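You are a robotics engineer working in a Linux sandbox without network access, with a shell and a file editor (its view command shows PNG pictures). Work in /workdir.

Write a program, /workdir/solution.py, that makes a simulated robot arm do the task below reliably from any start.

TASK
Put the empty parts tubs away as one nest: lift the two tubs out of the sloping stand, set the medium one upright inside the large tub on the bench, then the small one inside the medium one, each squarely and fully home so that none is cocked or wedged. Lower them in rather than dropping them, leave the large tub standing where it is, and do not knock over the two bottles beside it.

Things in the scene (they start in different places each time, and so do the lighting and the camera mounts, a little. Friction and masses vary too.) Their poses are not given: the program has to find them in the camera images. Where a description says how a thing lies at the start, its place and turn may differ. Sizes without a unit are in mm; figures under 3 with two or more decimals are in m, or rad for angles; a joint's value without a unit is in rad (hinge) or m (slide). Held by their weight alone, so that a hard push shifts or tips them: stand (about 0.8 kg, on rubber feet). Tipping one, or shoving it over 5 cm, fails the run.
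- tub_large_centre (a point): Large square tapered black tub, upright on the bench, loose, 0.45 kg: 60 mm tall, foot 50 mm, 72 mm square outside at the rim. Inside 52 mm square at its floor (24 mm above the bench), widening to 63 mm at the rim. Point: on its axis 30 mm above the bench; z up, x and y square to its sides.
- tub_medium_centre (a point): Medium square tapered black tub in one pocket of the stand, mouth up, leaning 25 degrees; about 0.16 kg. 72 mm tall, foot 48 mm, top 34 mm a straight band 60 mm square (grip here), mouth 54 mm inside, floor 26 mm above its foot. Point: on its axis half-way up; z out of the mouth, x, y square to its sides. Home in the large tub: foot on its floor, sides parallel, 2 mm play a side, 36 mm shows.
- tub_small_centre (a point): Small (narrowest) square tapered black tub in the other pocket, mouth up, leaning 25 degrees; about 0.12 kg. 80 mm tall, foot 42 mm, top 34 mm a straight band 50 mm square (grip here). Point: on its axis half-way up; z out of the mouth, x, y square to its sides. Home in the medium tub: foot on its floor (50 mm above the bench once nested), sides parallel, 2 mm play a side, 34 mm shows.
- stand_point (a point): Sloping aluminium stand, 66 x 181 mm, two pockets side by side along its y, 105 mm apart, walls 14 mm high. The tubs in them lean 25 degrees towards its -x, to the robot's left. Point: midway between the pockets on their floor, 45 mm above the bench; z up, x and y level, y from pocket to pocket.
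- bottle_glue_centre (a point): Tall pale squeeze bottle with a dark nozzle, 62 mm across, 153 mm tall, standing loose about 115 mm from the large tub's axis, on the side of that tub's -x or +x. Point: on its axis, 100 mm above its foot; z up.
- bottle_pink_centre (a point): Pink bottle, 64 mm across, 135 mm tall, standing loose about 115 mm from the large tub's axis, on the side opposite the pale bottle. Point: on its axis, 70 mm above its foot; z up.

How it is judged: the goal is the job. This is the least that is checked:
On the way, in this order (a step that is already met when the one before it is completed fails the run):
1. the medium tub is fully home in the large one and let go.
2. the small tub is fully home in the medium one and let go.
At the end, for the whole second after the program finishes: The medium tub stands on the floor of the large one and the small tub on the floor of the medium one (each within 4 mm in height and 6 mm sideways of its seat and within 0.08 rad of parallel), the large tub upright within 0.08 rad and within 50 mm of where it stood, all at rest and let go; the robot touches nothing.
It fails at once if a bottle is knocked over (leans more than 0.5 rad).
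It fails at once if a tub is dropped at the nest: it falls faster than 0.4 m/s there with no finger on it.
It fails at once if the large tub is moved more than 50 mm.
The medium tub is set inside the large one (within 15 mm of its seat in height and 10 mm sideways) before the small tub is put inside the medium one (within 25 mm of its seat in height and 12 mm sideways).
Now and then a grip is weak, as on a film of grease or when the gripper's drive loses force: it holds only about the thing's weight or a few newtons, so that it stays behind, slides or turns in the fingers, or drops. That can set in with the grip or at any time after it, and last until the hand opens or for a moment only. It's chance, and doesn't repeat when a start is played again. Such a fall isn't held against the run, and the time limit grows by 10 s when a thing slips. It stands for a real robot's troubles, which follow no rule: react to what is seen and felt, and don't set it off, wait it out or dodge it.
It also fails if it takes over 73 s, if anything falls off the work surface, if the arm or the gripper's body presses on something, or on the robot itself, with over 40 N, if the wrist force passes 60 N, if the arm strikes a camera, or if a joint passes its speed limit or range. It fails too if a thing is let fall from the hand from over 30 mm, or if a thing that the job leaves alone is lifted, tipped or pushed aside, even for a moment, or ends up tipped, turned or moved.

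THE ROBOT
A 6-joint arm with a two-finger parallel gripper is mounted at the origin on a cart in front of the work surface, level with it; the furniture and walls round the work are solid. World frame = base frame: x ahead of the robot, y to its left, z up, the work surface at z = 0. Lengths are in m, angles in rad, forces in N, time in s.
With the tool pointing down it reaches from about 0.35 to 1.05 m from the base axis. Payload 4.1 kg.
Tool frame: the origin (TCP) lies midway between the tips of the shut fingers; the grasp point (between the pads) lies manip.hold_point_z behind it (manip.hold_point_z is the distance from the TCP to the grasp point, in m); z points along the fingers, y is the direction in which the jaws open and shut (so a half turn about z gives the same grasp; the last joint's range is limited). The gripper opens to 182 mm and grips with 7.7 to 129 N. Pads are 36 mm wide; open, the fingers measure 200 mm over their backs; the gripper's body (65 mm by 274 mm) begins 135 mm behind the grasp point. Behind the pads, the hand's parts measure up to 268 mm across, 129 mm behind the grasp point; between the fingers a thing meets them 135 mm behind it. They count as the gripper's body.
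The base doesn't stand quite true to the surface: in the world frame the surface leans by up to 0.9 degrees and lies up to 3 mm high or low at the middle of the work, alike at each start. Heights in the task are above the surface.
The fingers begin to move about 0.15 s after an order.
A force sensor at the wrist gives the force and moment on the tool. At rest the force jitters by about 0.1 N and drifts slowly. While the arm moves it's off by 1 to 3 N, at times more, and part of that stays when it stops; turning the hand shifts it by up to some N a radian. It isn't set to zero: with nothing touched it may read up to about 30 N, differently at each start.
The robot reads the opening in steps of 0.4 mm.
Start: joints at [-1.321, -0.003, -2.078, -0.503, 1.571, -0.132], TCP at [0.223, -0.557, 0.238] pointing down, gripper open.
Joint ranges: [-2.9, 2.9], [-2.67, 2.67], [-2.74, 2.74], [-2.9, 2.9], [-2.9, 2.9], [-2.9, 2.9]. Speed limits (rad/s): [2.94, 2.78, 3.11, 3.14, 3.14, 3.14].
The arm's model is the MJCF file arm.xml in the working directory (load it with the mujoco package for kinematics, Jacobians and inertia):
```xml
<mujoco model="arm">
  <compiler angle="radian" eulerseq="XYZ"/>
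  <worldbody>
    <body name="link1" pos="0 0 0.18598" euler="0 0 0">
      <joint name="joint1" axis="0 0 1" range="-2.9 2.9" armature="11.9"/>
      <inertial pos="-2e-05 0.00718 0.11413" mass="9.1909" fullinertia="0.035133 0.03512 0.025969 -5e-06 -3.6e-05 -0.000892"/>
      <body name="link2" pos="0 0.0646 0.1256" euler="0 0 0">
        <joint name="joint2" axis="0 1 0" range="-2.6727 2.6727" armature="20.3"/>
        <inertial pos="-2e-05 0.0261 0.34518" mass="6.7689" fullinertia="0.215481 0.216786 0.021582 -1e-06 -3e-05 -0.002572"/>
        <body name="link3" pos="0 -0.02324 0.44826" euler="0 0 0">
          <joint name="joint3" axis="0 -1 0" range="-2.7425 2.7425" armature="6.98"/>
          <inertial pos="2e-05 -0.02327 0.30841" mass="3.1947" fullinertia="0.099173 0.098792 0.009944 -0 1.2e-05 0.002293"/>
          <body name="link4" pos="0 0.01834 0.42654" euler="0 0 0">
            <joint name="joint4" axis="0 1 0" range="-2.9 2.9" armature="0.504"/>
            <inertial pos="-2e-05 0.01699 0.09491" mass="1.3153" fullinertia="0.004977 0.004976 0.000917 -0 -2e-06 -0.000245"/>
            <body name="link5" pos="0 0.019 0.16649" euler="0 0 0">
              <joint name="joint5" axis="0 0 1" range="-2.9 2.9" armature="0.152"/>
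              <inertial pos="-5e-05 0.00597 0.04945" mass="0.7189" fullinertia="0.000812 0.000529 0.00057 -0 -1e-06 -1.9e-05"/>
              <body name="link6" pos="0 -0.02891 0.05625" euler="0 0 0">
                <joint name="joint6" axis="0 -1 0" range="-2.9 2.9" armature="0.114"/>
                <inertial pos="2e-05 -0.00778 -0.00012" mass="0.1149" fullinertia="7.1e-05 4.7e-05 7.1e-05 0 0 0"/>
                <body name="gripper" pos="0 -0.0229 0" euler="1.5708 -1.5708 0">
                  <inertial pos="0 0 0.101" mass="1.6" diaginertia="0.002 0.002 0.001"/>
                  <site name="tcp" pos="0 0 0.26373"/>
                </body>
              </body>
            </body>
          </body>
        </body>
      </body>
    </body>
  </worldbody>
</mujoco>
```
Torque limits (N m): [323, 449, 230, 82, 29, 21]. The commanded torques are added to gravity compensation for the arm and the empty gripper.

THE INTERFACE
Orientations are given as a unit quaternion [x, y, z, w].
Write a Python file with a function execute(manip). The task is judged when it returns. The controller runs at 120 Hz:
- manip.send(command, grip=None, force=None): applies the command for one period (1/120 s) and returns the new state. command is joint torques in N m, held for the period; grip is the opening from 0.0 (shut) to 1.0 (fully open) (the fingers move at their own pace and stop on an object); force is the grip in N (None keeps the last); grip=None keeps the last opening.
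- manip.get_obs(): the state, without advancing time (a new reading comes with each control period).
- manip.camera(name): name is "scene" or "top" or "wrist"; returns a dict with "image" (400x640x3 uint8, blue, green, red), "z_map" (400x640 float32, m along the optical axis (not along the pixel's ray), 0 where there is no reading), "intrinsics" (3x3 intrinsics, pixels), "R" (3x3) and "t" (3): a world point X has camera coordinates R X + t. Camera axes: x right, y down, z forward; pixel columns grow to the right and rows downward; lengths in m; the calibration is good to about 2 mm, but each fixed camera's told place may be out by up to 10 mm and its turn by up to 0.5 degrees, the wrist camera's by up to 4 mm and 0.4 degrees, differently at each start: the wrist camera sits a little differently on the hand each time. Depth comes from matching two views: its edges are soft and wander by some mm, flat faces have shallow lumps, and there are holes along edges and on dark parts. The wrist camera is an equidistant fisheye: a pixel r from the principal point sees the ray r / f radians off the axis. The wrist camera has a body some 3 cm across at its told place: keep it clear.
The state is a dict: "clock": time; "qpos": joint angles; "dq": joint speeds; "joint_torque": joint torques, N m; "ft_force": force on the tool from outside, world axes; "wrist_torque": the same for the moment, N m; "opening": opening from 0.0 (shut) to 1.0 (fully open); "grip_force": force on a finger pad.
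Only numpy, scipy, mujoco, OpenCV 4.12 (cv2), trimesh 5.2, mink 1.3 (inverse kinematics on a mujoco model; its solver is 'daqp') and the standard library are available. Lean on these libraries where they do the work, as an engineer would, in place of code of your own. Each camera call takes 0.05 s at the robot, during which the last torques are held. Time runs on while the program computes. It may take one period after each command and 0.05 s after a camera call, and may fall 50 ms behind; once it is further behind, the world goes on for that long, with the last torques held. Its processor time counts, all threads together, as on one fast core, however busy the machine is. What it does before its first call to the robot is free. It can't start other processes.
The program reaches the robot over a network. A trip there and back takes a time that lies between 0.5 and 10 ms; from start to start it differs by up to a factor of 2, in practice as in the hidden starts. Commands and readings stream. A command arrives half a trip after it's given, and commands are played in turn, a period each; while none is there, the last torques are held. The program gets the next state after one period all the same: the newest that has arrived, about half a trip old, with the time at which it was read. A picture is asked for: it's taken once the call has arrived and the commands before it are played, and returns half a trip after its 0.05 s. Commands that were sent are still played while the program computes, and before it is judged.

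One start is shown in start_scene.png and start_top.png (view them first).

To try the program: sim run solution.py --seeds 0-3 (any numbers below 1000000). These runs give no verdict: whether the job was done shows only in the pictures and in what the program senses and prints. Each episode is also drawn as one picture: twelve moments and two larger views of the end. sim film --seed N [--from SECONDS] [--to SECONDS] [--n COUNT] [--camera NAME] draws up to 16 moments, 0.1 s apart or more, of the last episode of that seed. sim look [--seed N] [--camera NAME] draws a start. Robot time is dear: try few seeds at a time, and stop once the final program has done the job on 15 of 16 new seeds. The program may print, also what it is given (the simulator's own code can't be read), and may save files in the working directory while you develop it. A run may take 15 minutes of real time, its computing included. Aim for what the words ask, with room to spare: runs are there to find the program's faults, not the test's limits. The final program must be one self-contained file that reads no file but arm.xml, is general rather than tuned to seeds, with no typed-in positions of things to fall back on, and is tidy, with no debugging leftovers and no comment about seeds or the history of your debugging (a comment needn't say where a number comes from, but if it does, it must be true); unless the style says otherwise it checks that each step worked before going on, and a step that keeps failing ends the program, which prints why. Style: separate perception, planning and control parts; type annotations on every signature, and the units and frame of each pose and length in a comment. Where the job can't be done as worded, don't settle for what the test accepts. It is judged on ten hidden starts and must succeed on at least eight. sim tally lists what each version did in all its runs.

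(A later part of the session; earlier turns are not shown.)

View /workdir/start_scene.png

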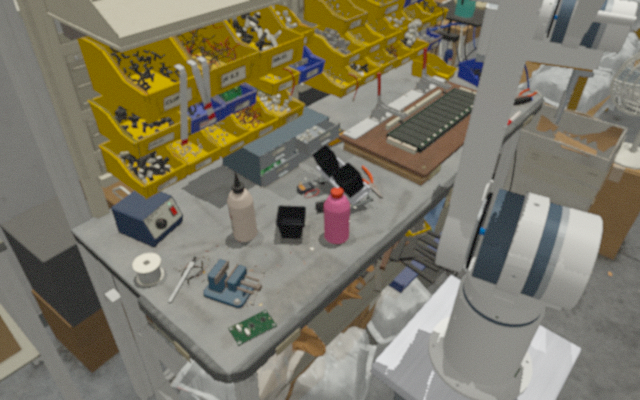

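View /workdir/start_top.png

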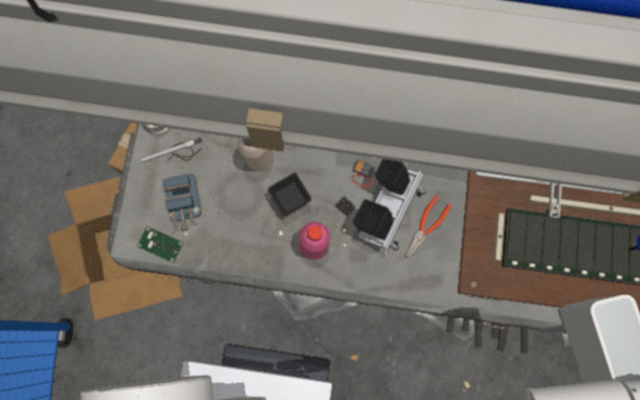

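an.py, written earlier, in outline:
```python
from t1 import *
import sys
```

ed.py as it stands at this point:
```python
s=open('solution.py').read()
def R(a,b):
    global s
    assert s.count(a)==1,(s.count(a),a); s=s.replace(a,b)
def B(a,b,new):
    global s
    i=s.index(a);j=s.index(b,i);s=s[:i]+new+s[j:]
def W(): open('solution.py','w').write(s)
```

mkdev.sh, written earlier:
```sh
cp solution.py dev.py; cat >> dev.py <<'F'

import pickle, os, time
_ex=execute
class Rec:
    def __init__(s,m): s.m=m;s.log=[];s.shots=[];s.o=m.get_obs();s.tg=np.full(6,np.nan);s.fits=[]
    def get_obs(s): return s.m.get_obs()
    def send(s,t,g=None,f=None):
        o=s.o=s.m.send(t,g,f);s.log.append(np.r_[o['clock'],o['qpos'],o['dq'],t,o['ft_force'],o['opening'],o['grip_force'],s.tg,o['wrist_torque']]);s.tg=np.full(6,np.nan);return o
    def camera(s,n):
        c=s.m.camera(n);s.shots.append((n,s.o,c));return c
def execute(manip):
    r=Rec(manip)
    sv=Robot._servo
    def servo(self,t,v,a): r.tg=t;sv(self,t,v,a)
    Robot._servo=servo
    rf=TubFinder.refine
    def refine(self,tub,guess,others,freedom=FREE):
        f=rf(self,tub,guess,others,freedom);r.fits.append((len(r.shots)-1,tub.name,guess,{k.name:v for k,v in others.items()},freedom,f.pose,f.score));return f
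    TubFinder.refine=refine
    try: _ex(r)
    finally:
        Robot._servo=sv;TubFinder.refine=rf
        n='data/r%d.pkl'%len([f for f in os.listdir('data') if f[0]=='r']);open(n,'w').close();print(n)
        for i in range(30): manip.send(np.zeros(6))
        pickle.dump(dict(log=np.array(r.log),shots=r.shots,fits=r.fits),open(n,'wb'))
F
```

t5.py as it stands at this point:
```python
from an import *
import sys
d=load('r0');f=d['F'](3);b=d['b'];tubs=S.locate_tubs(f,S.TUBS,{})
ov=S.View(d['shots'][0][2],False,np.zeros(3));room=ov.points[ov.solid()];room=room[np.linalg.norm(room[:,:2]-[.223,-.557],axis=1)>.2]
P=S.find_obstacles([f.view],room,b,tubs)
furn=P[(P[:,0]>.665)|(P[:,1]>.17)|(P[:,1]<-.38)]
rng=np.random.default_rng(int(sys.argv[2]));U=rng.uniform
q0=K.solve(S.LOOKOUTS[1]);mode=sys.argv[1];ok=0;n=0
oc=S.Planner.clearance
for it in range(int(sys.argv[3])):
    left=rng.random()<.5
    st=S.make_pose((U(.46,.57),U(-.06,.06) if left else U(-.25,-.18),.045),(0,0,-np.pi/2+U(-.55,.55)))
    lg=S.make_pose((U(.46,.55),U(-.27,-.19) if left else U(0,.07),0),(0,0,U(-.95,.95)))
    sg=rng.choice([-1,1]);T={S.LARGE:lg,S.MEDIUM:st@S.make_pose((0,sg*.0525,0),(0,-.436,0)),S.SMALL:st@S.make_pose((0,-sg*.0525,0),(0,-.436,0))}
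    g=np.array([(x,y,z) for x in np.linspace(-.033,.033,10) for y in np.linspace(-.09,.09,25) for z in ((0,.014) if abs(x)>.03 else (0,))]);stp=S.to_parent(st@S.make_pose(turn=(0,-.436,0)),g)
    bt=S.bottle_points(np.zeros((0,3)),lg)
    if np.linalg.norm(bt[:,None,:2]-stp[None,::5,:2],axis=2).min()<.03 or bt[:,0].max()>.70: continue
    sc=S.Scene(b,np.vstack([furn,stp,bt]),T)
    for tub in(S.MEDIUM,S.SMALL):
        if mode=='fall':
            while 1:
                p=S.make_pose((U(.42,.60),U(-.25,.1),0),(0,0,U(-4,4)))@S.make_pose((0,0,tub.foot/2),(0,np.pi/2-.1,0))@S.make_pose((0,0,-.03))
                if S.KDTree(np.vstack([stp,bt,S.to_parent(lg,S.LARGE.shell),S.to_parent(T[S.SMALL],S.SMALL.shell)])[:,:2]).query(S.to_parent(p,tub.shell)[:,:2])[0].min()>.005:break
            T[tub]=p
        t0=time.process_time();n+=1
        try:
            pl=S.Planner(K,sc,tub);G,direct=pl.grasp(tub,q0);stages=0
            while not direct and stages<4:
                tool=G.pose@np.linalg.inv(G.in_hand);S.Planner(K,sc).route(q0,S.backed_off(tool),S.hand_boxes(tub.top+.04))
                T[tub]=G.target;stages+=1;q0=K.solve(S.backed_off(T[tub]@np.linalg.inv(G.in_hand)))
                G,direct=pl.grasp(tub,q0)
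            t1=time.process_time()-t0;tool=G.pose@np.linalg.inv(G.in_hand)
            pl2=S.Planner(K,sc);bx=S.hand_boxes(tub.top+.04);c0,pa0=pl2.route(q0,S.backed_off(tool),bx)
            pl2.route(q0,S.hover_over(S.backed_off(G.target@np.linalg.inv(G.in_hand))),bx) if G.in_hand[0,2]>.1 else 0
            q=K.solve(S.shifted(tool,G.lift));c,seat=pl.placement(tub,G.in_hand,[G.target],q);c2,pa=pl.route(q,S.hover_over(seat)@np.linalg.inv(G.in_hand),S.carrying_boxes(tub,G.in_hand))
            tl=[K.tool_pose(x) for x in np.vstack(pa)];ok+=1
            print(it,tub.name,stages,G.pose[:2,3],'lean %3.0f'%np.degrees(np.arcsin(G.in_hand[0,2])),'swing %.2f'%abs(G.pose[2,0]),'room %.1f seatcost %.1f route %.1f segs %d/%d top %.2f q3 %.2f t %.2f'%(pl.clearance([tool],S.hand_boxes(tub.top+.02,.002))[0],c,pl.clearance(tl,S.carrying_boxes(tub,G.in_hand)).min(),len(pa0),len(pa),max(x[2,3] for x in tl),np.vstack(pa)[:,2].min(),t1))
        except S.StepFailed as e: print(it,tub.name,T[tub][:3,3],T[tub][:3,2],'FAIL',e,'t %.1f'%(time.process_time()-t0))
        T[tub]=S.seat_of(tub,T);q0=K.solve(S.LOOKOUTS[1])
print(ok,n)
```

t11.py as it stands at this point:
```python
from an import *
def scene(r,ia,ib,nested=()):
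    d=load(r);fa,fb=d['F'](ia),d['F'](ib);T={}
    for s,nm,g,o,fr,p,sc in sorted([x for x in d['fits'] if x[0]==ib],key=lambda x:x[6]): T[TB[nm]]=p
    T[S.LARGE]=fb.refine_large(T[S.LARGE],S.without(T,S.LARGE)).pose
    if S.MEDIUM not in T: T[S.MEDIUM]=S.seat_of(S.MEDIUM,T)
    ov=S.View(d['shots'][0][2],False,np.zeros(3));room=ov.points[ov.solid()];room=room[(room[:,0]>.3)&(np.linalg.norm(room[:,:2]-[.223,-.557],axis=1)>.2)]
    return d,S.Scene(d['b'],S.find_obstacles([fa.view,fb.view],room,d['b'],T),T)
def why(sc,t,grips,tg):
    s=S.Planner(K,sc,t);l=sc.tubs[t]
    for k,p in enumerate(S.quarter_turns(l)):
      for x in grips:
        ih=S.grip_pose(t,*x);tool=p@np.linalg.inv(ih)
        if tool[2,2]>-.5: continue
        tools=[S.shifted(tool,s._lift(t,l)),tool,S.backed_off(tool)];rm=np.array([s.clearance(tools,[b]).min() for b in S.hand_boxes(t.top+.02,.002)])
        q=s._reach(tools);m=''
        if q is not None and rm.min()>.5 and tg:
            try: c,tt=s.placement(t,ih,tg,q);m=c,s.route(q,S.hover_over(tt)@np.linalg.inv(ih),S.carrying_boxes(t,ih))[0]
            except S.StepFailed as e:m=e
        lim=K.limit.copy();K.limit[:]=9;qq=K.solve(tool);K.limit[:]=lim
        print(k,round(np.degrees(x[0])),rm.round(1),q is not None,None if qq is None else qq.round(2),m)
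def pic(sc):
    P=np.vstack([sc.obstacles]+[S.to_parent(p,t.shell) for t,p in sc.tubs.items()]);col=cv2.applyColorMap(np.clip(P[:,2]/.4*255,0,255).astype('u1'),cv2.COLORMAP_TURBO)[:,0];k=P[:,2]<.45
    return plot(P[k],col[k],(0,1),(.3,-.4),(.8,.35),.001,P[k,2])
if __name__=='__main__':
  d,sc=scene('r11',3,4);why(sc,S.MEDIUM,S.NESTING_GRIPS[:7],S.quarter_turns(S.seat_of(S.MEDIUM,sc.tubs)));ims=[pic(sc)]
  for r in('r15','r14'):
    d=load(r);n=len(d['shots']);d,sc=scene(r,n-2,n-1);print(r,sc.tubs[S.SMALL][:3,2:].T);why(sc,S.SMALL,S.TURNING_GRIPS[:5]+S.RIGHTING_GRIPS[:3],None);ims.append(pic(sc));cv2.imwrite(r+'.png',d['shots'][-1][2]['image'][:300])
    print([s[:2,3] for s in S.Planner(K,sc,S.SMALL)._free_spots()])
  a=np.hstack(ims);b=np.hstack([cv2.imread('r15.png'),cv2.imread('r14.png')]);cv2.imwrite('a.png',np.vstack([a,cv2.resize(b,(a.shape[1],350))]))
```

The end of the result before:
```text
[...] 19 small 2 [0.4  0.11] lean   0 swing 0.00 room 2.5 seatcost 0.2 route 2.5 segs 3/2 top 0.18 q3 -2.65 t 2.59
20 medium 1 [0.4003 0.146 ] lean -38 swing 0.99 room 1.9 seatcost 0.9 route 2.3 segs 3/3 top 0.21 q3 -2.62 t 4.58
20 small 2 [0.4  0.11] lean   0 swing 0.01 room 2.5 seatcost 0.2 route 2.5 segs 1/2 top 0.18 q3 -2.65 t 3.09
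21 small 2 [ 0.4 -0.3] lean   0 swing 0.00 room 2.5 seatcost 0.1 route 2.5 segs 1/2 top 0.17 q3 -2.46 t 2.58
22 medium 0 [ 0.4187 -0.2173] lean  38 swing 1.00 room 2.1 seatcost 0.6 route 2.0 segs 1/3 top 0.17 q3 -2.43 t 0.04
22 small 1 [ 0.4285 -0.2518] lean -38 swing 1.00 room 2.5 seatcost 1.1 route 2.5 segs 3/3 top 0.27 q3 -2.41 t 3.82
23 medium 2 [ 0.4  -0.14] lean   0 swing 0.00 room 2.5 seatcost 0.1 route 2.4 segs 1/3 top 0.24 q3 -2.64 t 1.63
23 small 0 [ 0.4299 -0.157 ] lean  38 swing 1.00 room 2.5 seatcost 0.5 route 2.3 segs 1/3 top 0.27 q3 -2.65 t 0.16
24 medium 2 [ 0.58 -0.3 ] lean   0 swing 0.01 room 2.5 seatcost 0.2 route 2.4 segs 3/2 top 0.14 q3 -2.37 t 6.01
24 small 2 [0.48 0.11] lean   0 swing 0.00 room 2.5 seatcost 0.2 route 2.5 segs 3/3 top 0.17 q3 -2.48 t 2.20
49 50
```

```bash
cd /workdir; export OMP_NUM_THREADS=1 OPENBLAS_NUM_THREADS=1; sed -i 's/ih=S.grip_pose(t,\*x)/ih=x.in_hand/; s/S.hand_boxes(t.top+.02,.002)/S.hand_boxes(t.span(ih)+.02,.002)/; s/round(np.degrees(x\[0\]))/ih[:3,2].round(2)/' t11.py
python - <<'E'
from t11 import *
for r,a in(('r15',-1),('r0',14)):
    if a<0: a=len(load(r)['shots'])-1
    d,sc=scene(r,a-1,a);print(r,[s[:2,3] for s in S.Planner(K,sc,S.SMALL)._free_spots()]);why(sc,S.SMALL,S.turning_grips(S.SMALL),None)
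s=open('t5.py').read().replace("except S.StepFailed as e: print(","except S.StepFailed as e: why(sc,tub,S.nesting_grips(tub)[:9],S.quarter_turns(S.seat_of(tub,T)));print(lg[:2,3],lg[:2,0],").replace("from an ","from t11 ")
open('t5d.py','w').write(s)
E
python t5d.py norm 3 12 | grep -v seatcost
```

```text
r15 [array([ 0.43, -0.3 ]), array([ 0.49, -0.31]), array([0.4 , 0.13]), array([ 0.55, -0.32])]
0 [ 0.94  0.   -0.34] [0.  2.5 0.  2.5 2.5] False [-0.62  0.27 -2.84 -1.62  1.81  2.03] 
0 [ 1.    0.   -0.09] [0.  2.5 0.  2.5 2.5] False [-0.43  0.12 -2.7  -1.21  1.58  2.2 ] 
0 [0.98 0.   0.17] [0.  2.5 1.5 2.5 2.5] True [-0.29  0.12 -2.53 -0.86  1.39  2.35] 
0 [0.91 0.   0.42] [0.  2.5 2.5 2.5 1.4] True [-0.19  0.22 -2.33 -0.53  1.26  2.51] 
0 [0.77 0.   0.64] [0.  2.5 2.4 2.5 0. ] True [-0.11  0.37 -2.1  -0.2   1.16  2.66] 
1 [ 0. -1.  0.] [0.  2.5 0.1 2.5 2.5] True [-0.34  0.16 -2.61 -1.11  1.51 -2.42] 
1 [-0. -1.  0.] [0.  2.5 0.  2.5 2.5] True [-0.46  0.17 -2.42 -0.68  1.67 -2.54] 
1 [ 0. -1.  0.] [0.  2.5 2.5 2.5 2.5] False [-0.19  0.37 -2.75 -1.65  1.3  -2.3 ] 
2 [-0.94  0.   -0.34] [2.5 0.  0.  2.5 2.5] False [-0.62  0.27 -2.84 -1.62  1.81 -1.11] 
2 [-1.    0.   -0.09] [2.5 0.  0.  2.5 2.5] False [-0.43  0.12 -2.7  -1.21  1.58 -0.94] 
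2 [-0.98  0.    0.17] [2.5 0.  1.5 2.5 2.5] True [-0.29  0.12 -2.53 -0.86  1.39 -0.79] 
2 [-0.91  0.    0.42] [2.5 0.  2.5 2.5 1.4] True [-0.19  0.22 -2.33 -0.53  1.26 -0.63] 
2 [-0.77  0.    0.64] [2.5 0.  2.4 2.5 0. ] True [-0.11  0.37 -2.1  -0.2   1.16 -0.48] 
3 [0. 1. 0.] [2.5 0.  0.1 2.5 2.5] True [-0.34  0.16 -2.61 -1.11  1.51  0.72] 
3 [-0.  1.  0.] [2.5 0.  2.5 2.5 2.5] False [-0.19  0.37 -2.75 -1.65  1.3   0.84] 
3 [0. 1. 0.] [2.5 0.  0.  2.5 2.5] True [-0.46  0.17 -2.42 -0.68  1.67  0.6 ] 
r0 [array([ 0.4 , -0.14]), array([ 0.4 , -0.08]), array([0.5999, 0.16  ]), array([ 0.57, -0.32]), array([0.4 , 0.12]), array([ 0.46, -0.16])]
0 [0. 1. 0.] [2.5 2.5 0.  0.  0. ] False [ 0.03  0.51 -1.84 -0.33  1.68 -3.16] 
0 [-0.  1.  0.] [2.5 2.5 0.  0.  0. ] False [ 0.03  0.7  -1.48  0.13  1.67 -3.19] 
0 [0. 1. 0.] [2.5 2.5 1.8 2.5 0. ] False [ 0.03  0.41 -2.14 -0.85  1.68 -3.13] 
1 [ 0.94  0.   -0.34] [2.5 2.5 0.  2.5 0. ] False [ 0.21  0.54 -1.76 -0.26  1.41 -1.43] 
1 [ 1.    0.   -0.09] [2.5 2.5 0.  0.  0. ] False [ 0.1   0.52 -1.8  -0.31  1.62 -1.53] 
1 [0.98 0.   0.17] [2.5 2.5 0.  0.  0. ] False [-0.01  0.51 -1.84 -0.32  1.84 -1.63] 
1 [0.91 0.   0.42] [2.5 2.5 0.  0.  0. ] False [-0.12  0.53 -1.87 -0.3   2.05 -1.75] 
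1 [0.77 0.   0.64] [2.5 1.5 0.  1.3 0. ] False [-0.22  0.57 -1.87 -0.21  2.24 -1.89] 
1 [ 0. -1.  0.] [2.5 2.5 1.8 2.5 2.5] False [ 0.08  1.27 -2.39 -2.92  1.59  0.13] 
2 [ 0. -1.  0.] [2.5 2.5 0.  0.  0. ] False [ 0.03  0.51 -1.84 -0.33  1.68 -0.02] 
2 [-0. -1.  0.] [2.5 2.5 1.8 0.  0. ] False [ 0.03  0.41 -2.14 -0.85  1.68  0.01] 
2 [ 0. -1.  0.] [2.5 2.5 0.  0.  0. ] False [ 0.03  0.7  -1.48  0.13  1.67 -0.05] 
3 [-0.94  0.   -0.34] [2.5 2.5 0.  0.  0. ] False [ 0.21  0.54 -1.76 -0.26  1.41  1.71] 
3 [-1.    0.   -0.09] [2.5 2.5 0.  0.  0. ] False [ 0.1   0.52 -1.8  -0.31  1.62  1.61] 
3 [-0.98  0.    0.17] [2.5 2.5 0.  0.3 0. ] False [-0.01  0.51 -1.84 -0.32  1.84  1.51] 
3 [-0.91  0.    0.42] [2.5 2.5 0.  1.5 0. ] False [-0.12  0.53 -1.87 -0.3   2.05  1.39] 
3 [-0.77  0.    0.64] [1.5 2.5 0.  2.5 0. ] False [-0.22  0.57 -1.87 -0.21  2.24  1.25] 
3 [-0.  1.  0.] [2.5 2.5 1.8 2.5 2.5] False [ 0.08  1.27 -2.39 -2.92  1.59 -3.01] 
0 [ 0.  0. -1.] [2.5 2.5 0.  0.  0. ] False [-0.22  0.4  -2.07 -0.86  1.14 -1.47] 
0 [ 0.17  0.   -0.98] [2.5 2.5 0.  0.2 0. ] False [-0.3   0.36 -2.09 -0.87  1.31 -1.55] 
0 [-0.17  0.   -0.98] [2.5 2.5 0.  0.  0. ] False [-0.15  0.44 -2.04 -0.79  0.97 -1.37] 
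0 [ 0.31  0.   -0.95] [2.5 2.5 0.  0.8 0. ] False [-0.36  0.34 -2.09 -0.87  1.45 -1.62] 
0 [-0.31  0.   -0.95] [2.5 2.5 0.  0.  0. ] False [-0.1   0.48 -2.   -0.71  0.84 -1.28] 
0 [ 0.44  0.   -0.9 ] [2.5 2.5 0.  1.7 0. ] False [-0.43  0.32 -2.09 -0.84  1.59 -1.68] 
0 [-0.44  0.   -0.9 ] [2.5 2.5 0.  0.  0. ] False [-0.05  0.51 -1.96 -0.59  0.72 -1.17] 
0 [ 0.62  0.   -0.79] [2.5 2.5 0.  2.3 0.6] True [-0.53  0.32 -2.08 -0.78  1.79 -1.79] 
1 [ 0.  0. -1.] [2.5 2.5 0.  2.5 0. ] False [-0.22  0.4  -2.07 -0.86  1.14 -3.04] 
1 [ 0.17  0.   -0.98] [2.5 2.5 0.  0.  0. ] False [-0.23  0.43 -1.89 -0.52  1.16 -2.97] 
1 [-0.17  0.   -0.98] [2.5 2.5 2.  2.5 0.4] False [-0.21  0.42 -2.22 -1.21  1.12  3.17] 
1 [ 0.31  0.   -0.95] [2.5 2.5 0.  0.  0. ] False [-0.24  0.49 -1.73 -0.27  1.18 -2.92] 
1 [-0.31  0.   -0.95] [2.5 2.5 0.8 2.5 2.5] False [-0.21  0.49 -2.31 -1.53  1.12  3.11] 
1 [ 0.44  0.   -0.9 ] [2.5 2.5 0.  0.  0. ] False [-0.25  0.57 -1.55 -0.03  1.21 -2.88] 
1 [-0.44  0.   -0.9 ] [2.5 2.5 0.  2.5 2.5] False [-0.21  0.6  -2.37 -1.86  1.14  3.04] 
1 [ 0.62  0.   -0.79] [0.  2.5 0.  0.  0. ] False [-0.27  0.72 -1.27  0.31  1.26 -2.83] 
1 [-0.62  0.   -0.79] [2.5 2.5 0.  2.5 2.5] False [-0.23  0.83 -2.4  -2.34  1.18  2.93] 
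2 [ 0.  0. -1.] [2.5 2.5 0.  1.2 0. ] False [-0.22  0.4  -2.07 -0.86  1.14  1.67] 
2 [ 0.17  0.   -0.98] [2.5 2.5 0.  0.  0. ] False [-0.15  0.44 -2.04 -0.79  0.97  1.77] 
2 [-0.17  0.   -0.98] [2.5 2.5 0.  2.1 0. ] False [-0.3   0.36 -2.09 -0.87  1.31  1.59] 
2 [ 0.31  0.   -0.95] [2.5 2.5 0.  0.  0. ] False [-0.1   0.48 -2.   -0.71  0.84  1.86] 
2 [-0.31  0.   -0.95] [2.5 2.5 0.  2.5 0. ] False [-0.36  0.34 -2.09 -0.87  1.45  1.52] 
2 [ 0.44  0.   -0.9 ] [2.5 2.5 0.  0.  0. ] False [-0.05  0.51 -1.96 -0.59  0.72  1.97] 
2 [-0.44  0.   -0.9 ] [2.5 2.5 0.  2.5 0. ] False [-0.43  0.32 -2.09 -0.84  1.59  1.46] 
2 [-0.62  0.   -0.79] [2.5 2.5 0.  2.5 0.6] True [-0.53  0.32 -2.08 -0.78  1.79  1.36] 
3 [ 0.  0. -1.] [2.5 2.5 0.  0.  0. ] False [-0.22  0.4  -2.07 -0.86  1.14  0.1 ] 
3 [ 0.17  0.   -0.98] [2.5 2.5 2.  0.  0.4] True [-0.21  0.42 -2.22 -1.21  1.12  0.03] 
3 [-0.17  0.   -0.98] [2.5 2.5 0.  0.  0. ] False [-0.23  0.43 -1.89 -0.52  1.16  0.17] 
3 [ 0.31  0.   -0.95] [2.5 2.5 0.8 0.7 2.5] True [-0.21  0.49 -2.31 -1.53  1.12 -0.04] (np.float64(0.2709087335780292), np.float64(0.6014824942696981))
3 [-0.31  0.   -0.95] [2.5 2.5 0.  0.  0. ] False [-0.24  0.49 -1.73 -0.27  1.18  0.22] 
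3 [ 0.44  0.   -0.9 ] [2.5 2.5 0.  2.5 2.5] True [-0.21  0.6  -2.37 -1.86  1.14 -0.1 ] 
3 [-0.44  0.   -0.9 ] [2.5 2.5 0.  0.  0. ] False [-0.25  0.57 -1.55 -0.03  1.21  0.26] 
3 [ 0.62  0.   -0.79] [2.5 2.5 0.  2.5 2.5] True [-0.23  0.83 -2.4  -2.34  1.18 -0.21] 
3 [-0.62  0.   -0.79] [2.5 0.  0.  0.  0. ] False [-0.27  0.72 -1.27  0.31  1.26  0.32] 
[0.509  0.0494] [ 0.6589 -0.7522] 11 small [ 0.6161 -0.2167  0.045 ] [0.1308 0.4015 0.9064] FAIL there is no room to grasp the small tub where it lies t 0.2
23 24
```

```bash
cd /workdir; python - <<'E'
from ed import *
R('''        grasp = self._best_grasp(tub, pose, nesting_grips(tub), quarter_turns(seat_of(tub, self.scene.tubs)), joints)
        if grasp is not None:
            return grasp, True
''','''        seats = quarter_turns(seat_of(tub, self.scene.tubs))
        for least_room in (1.0, TIGHT_ROOM) if pose[2, 2] > 0.5 else (1.0,):
            grasp = self._best_grasp(tub, pose, nesting_grips(tub), seats, joints, least_room)
            if grasp is not None:
                return grasp, True
''')
R("joints, least_room=0.6)","joints, TIGHT_ROOM)")
R("AMPLE_ROOM = 2.5 ","TIGHT_ROOM = 0.55        # clearance, in margins, that must do when nothing else does\nAMPLE_ROOM = 2.5 ")
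W()
E
cat > mk2.sh <<'E'
sh mkdev.sh; cp dev.py devdrop.py; echo >> devdrop.py; cat droptail.txt >> devdrop.py
E
head -2 droptail.txt; sh mk2.sh; sim run dev.py --seeds 7-7; sim run dev.py --seeds 9-9; sim run devdrop.py --seeds 12-17
```

```text
        pickle.dump(dict(log=np.array(r.log),shots=r.shots,fits=r.fits),open(n,'wb'))

seed 7: ran (30.87 s, 1.85 s of it while the program computed)
  peaks (forces smoothed over 0.04 s; joint_speed as a share of its limit): {'wrist_N': 6.15, 'joint_speed': 0.53}
  printed:
     17.9 s  the medium tub is home: +0.2 mm in height, 0.7 mm sideways, 0.014 rad off parallel
     29.3 s  the small tub is home: +0.3 mm in height, 0.7 mm sideways, 0.054 rad off parallel
    data/r16.pkl
seed 7 drawn, picture: /workdir/pics/film_20_7.png
1 run
seed 9: ran (26.72 s, 1.4 s of it while the program computed)
  peaks (forces smoothed over 0.04 s; joint_speed as a share of its limit): {'wrist_N': 6.38, 'joint_speed': 0.5}
  printed:
     14.2 s  the medium tub is home: -0.0 mm in height, 0.6 mm sideways, 0.007 rad off parallel
     25.2 s  the small tub is home: -0.0 mm in height, 2.6 mm sideways, 0.033 rad off parallel
    data/r17.pkl
seed 9 drawn, picture: /workdir/pics/film_21_9.png
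1 run
seed 12: ran (64.78 s, 44.56 s of it while the program computed)
  peaks (forces smoothed over 0.04 s; joint_speed as a share of its limit): {'wrist_N': 4.65, 'joint_speed': 0.52}
  printed:
      8.6 s  the tub slipped out of the fingers; looking again
     11.5 s  there is no room to grasp the medium tub where it lies; looking again
     20.4 s  there is no room to grasp the medium tub where it lies; looking again
     27.0 s  there is no room to grasp the medium tub where it lies; looking again
     33.8 s  there is no room to grasp the medium tub where it lies; looking again
     43.8 s  there is no room to grasp the medium tub where it lies; looking again
     53.2 s  there is no room to grasp the medium tub where it lies; looking again
     63.0 s  giving up: the medium tub is not home after 7 attempts
    data/r20.pkl
seed 13: stopped at 83.00 s: out of time (83.0 s, 7.17 s of it while the program computed)
  peaks (forces smoothed over 0.04 s; joint_speed as a share of its limit): {'wrist_N': 19.19, 'joint_speed': 0.64}
  printed:
     15.0 s  the medium tub is home: +0.1 mm in height, 0.8 mm sideways, 0.011 rad off parallel
    DROP small 21.2 [ 0.47998254 -0.04018272  0.16569701]
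     21.8 s  the tub slipped out of the fingers; looking again
     25.3 s  setting the small tub down on the bench for a better grasp
     45.5 s  the hand ran into something; looking again
     53.7 s  the tub slipped out of the fingers; looking again
     57.2 s  setting the small tub down on the bench for a better grasp
    data/r22.pkl
seed 14: ran (18.12 s, 1.45 s of it while the program computed)
  peaks (forces smoothed over 0.04 s; joint_speed as a share of its limit): {'wrist_N': 5.67, 'joint_speed': 0.52}
  printed:
    DROP medium 10.9 [ 0.56042639 -0.10297597  0.20747755]
     11.5 s  the tub slipped out of the fingers; looking again
     16.5 s  giving up: the medium tub cannot be found
    data/r18.pkl
seed 15: ran (78.96 s, 11.44 s of it while the program computed)
  peaks (forces smoothed over 0.04 s; joint_speed as a share of its limit): {'wrist_N': 13.24, 'joint_speed': 0.64}
  printed:
      9.1 s  the tub slipped out of the fingers; looking again
     22.3 s  the medium tub is home: +0.3 mm in height, 0.4 mm sideways, 0.004 rad off parallel
    DROP small 27.3 [ 0.53132131 -0.15158366  0.19255728]
     27.9 s  the tub slipped out of the fingers; looking again
     30.4 s  setting the small tub down on the bench for a better grasp
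     62.8 s  the small tub stopped 6 mm short of home; lifting it again
     66.9 s  the small tub stopped 5 mm short of home; lifting it again
     71.0 s  the small tub stopped 6 mm short of home; lifting it again
     72.4 s  the small tub does not go in; looking again
     77.2 s  the small tub is home: +0.4 mm in height, 0.7 mm sideways, 0.014 rad off parallel
    data/r21.pkl
seed 16: ran (40.68 s, 2.06 s of it while the program computed)
  peaks (forces smoothed over 0.04 s; joint_speed as a share of its limit): {'wrist_N': 12.99, 'joint_speed': 0.64}
  printed:
    DROP medium 11.5 [ 0.5314293  -0.16180106  0.22950465]
     12.0 s  the tub slipped out of the fingers; looking again
     25.9 s  the medium tub is home: +0.3 mm in height, 0.7 mm sideways, 0.013 rad off parallel
     39.1 s  the small tub is home: +0.2 mm in height, 1.6 mm sideways, 0.024 rad off parallel
    data/r19.pkl
seed 17: stopped at 73.00 s: out of time (73.0 s, 7.11 s of it while the program computed)
  peaks (forces smoothed over 0.04 s; joint_speed as a share of its limit): {'wrist_N': 10.67, 'joint_speed': 0.64}
  printed:
    DROP medium 8.7 [ 0.54655757 -0.11272999  0.13315556]
      9.3 s  the tub slipped out of the fingers; looking again
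     13.0 s  setting the medium tub down on the bench for a better grasp
     29.7 s  setting the medium tub down on the bench for a better grasp
     40.8 s  setting the medium tub down on the bench for a better grasp
     66.6 s  the medium tub is home: +0.3 mm in height, 0.3 mm sideways, 0.009 rad off parallel
    data/r23.pkl
seed 12 drawn, picture: /workdir/pics/film_27_12.png
seed 13 drawn, picture: /workdir/pics/film_27_13.png
seed 14 drawn, picture: /workdir/pics/film_27_14.png
seed 15 drawn, picture: /workdir/pics/film_27_15.png
seed 16 drawn, picture: /workdir/pics/film_27_16.png
seed 17 drawn, picture: /workdir/pics/film_27_17.png
6 run
```

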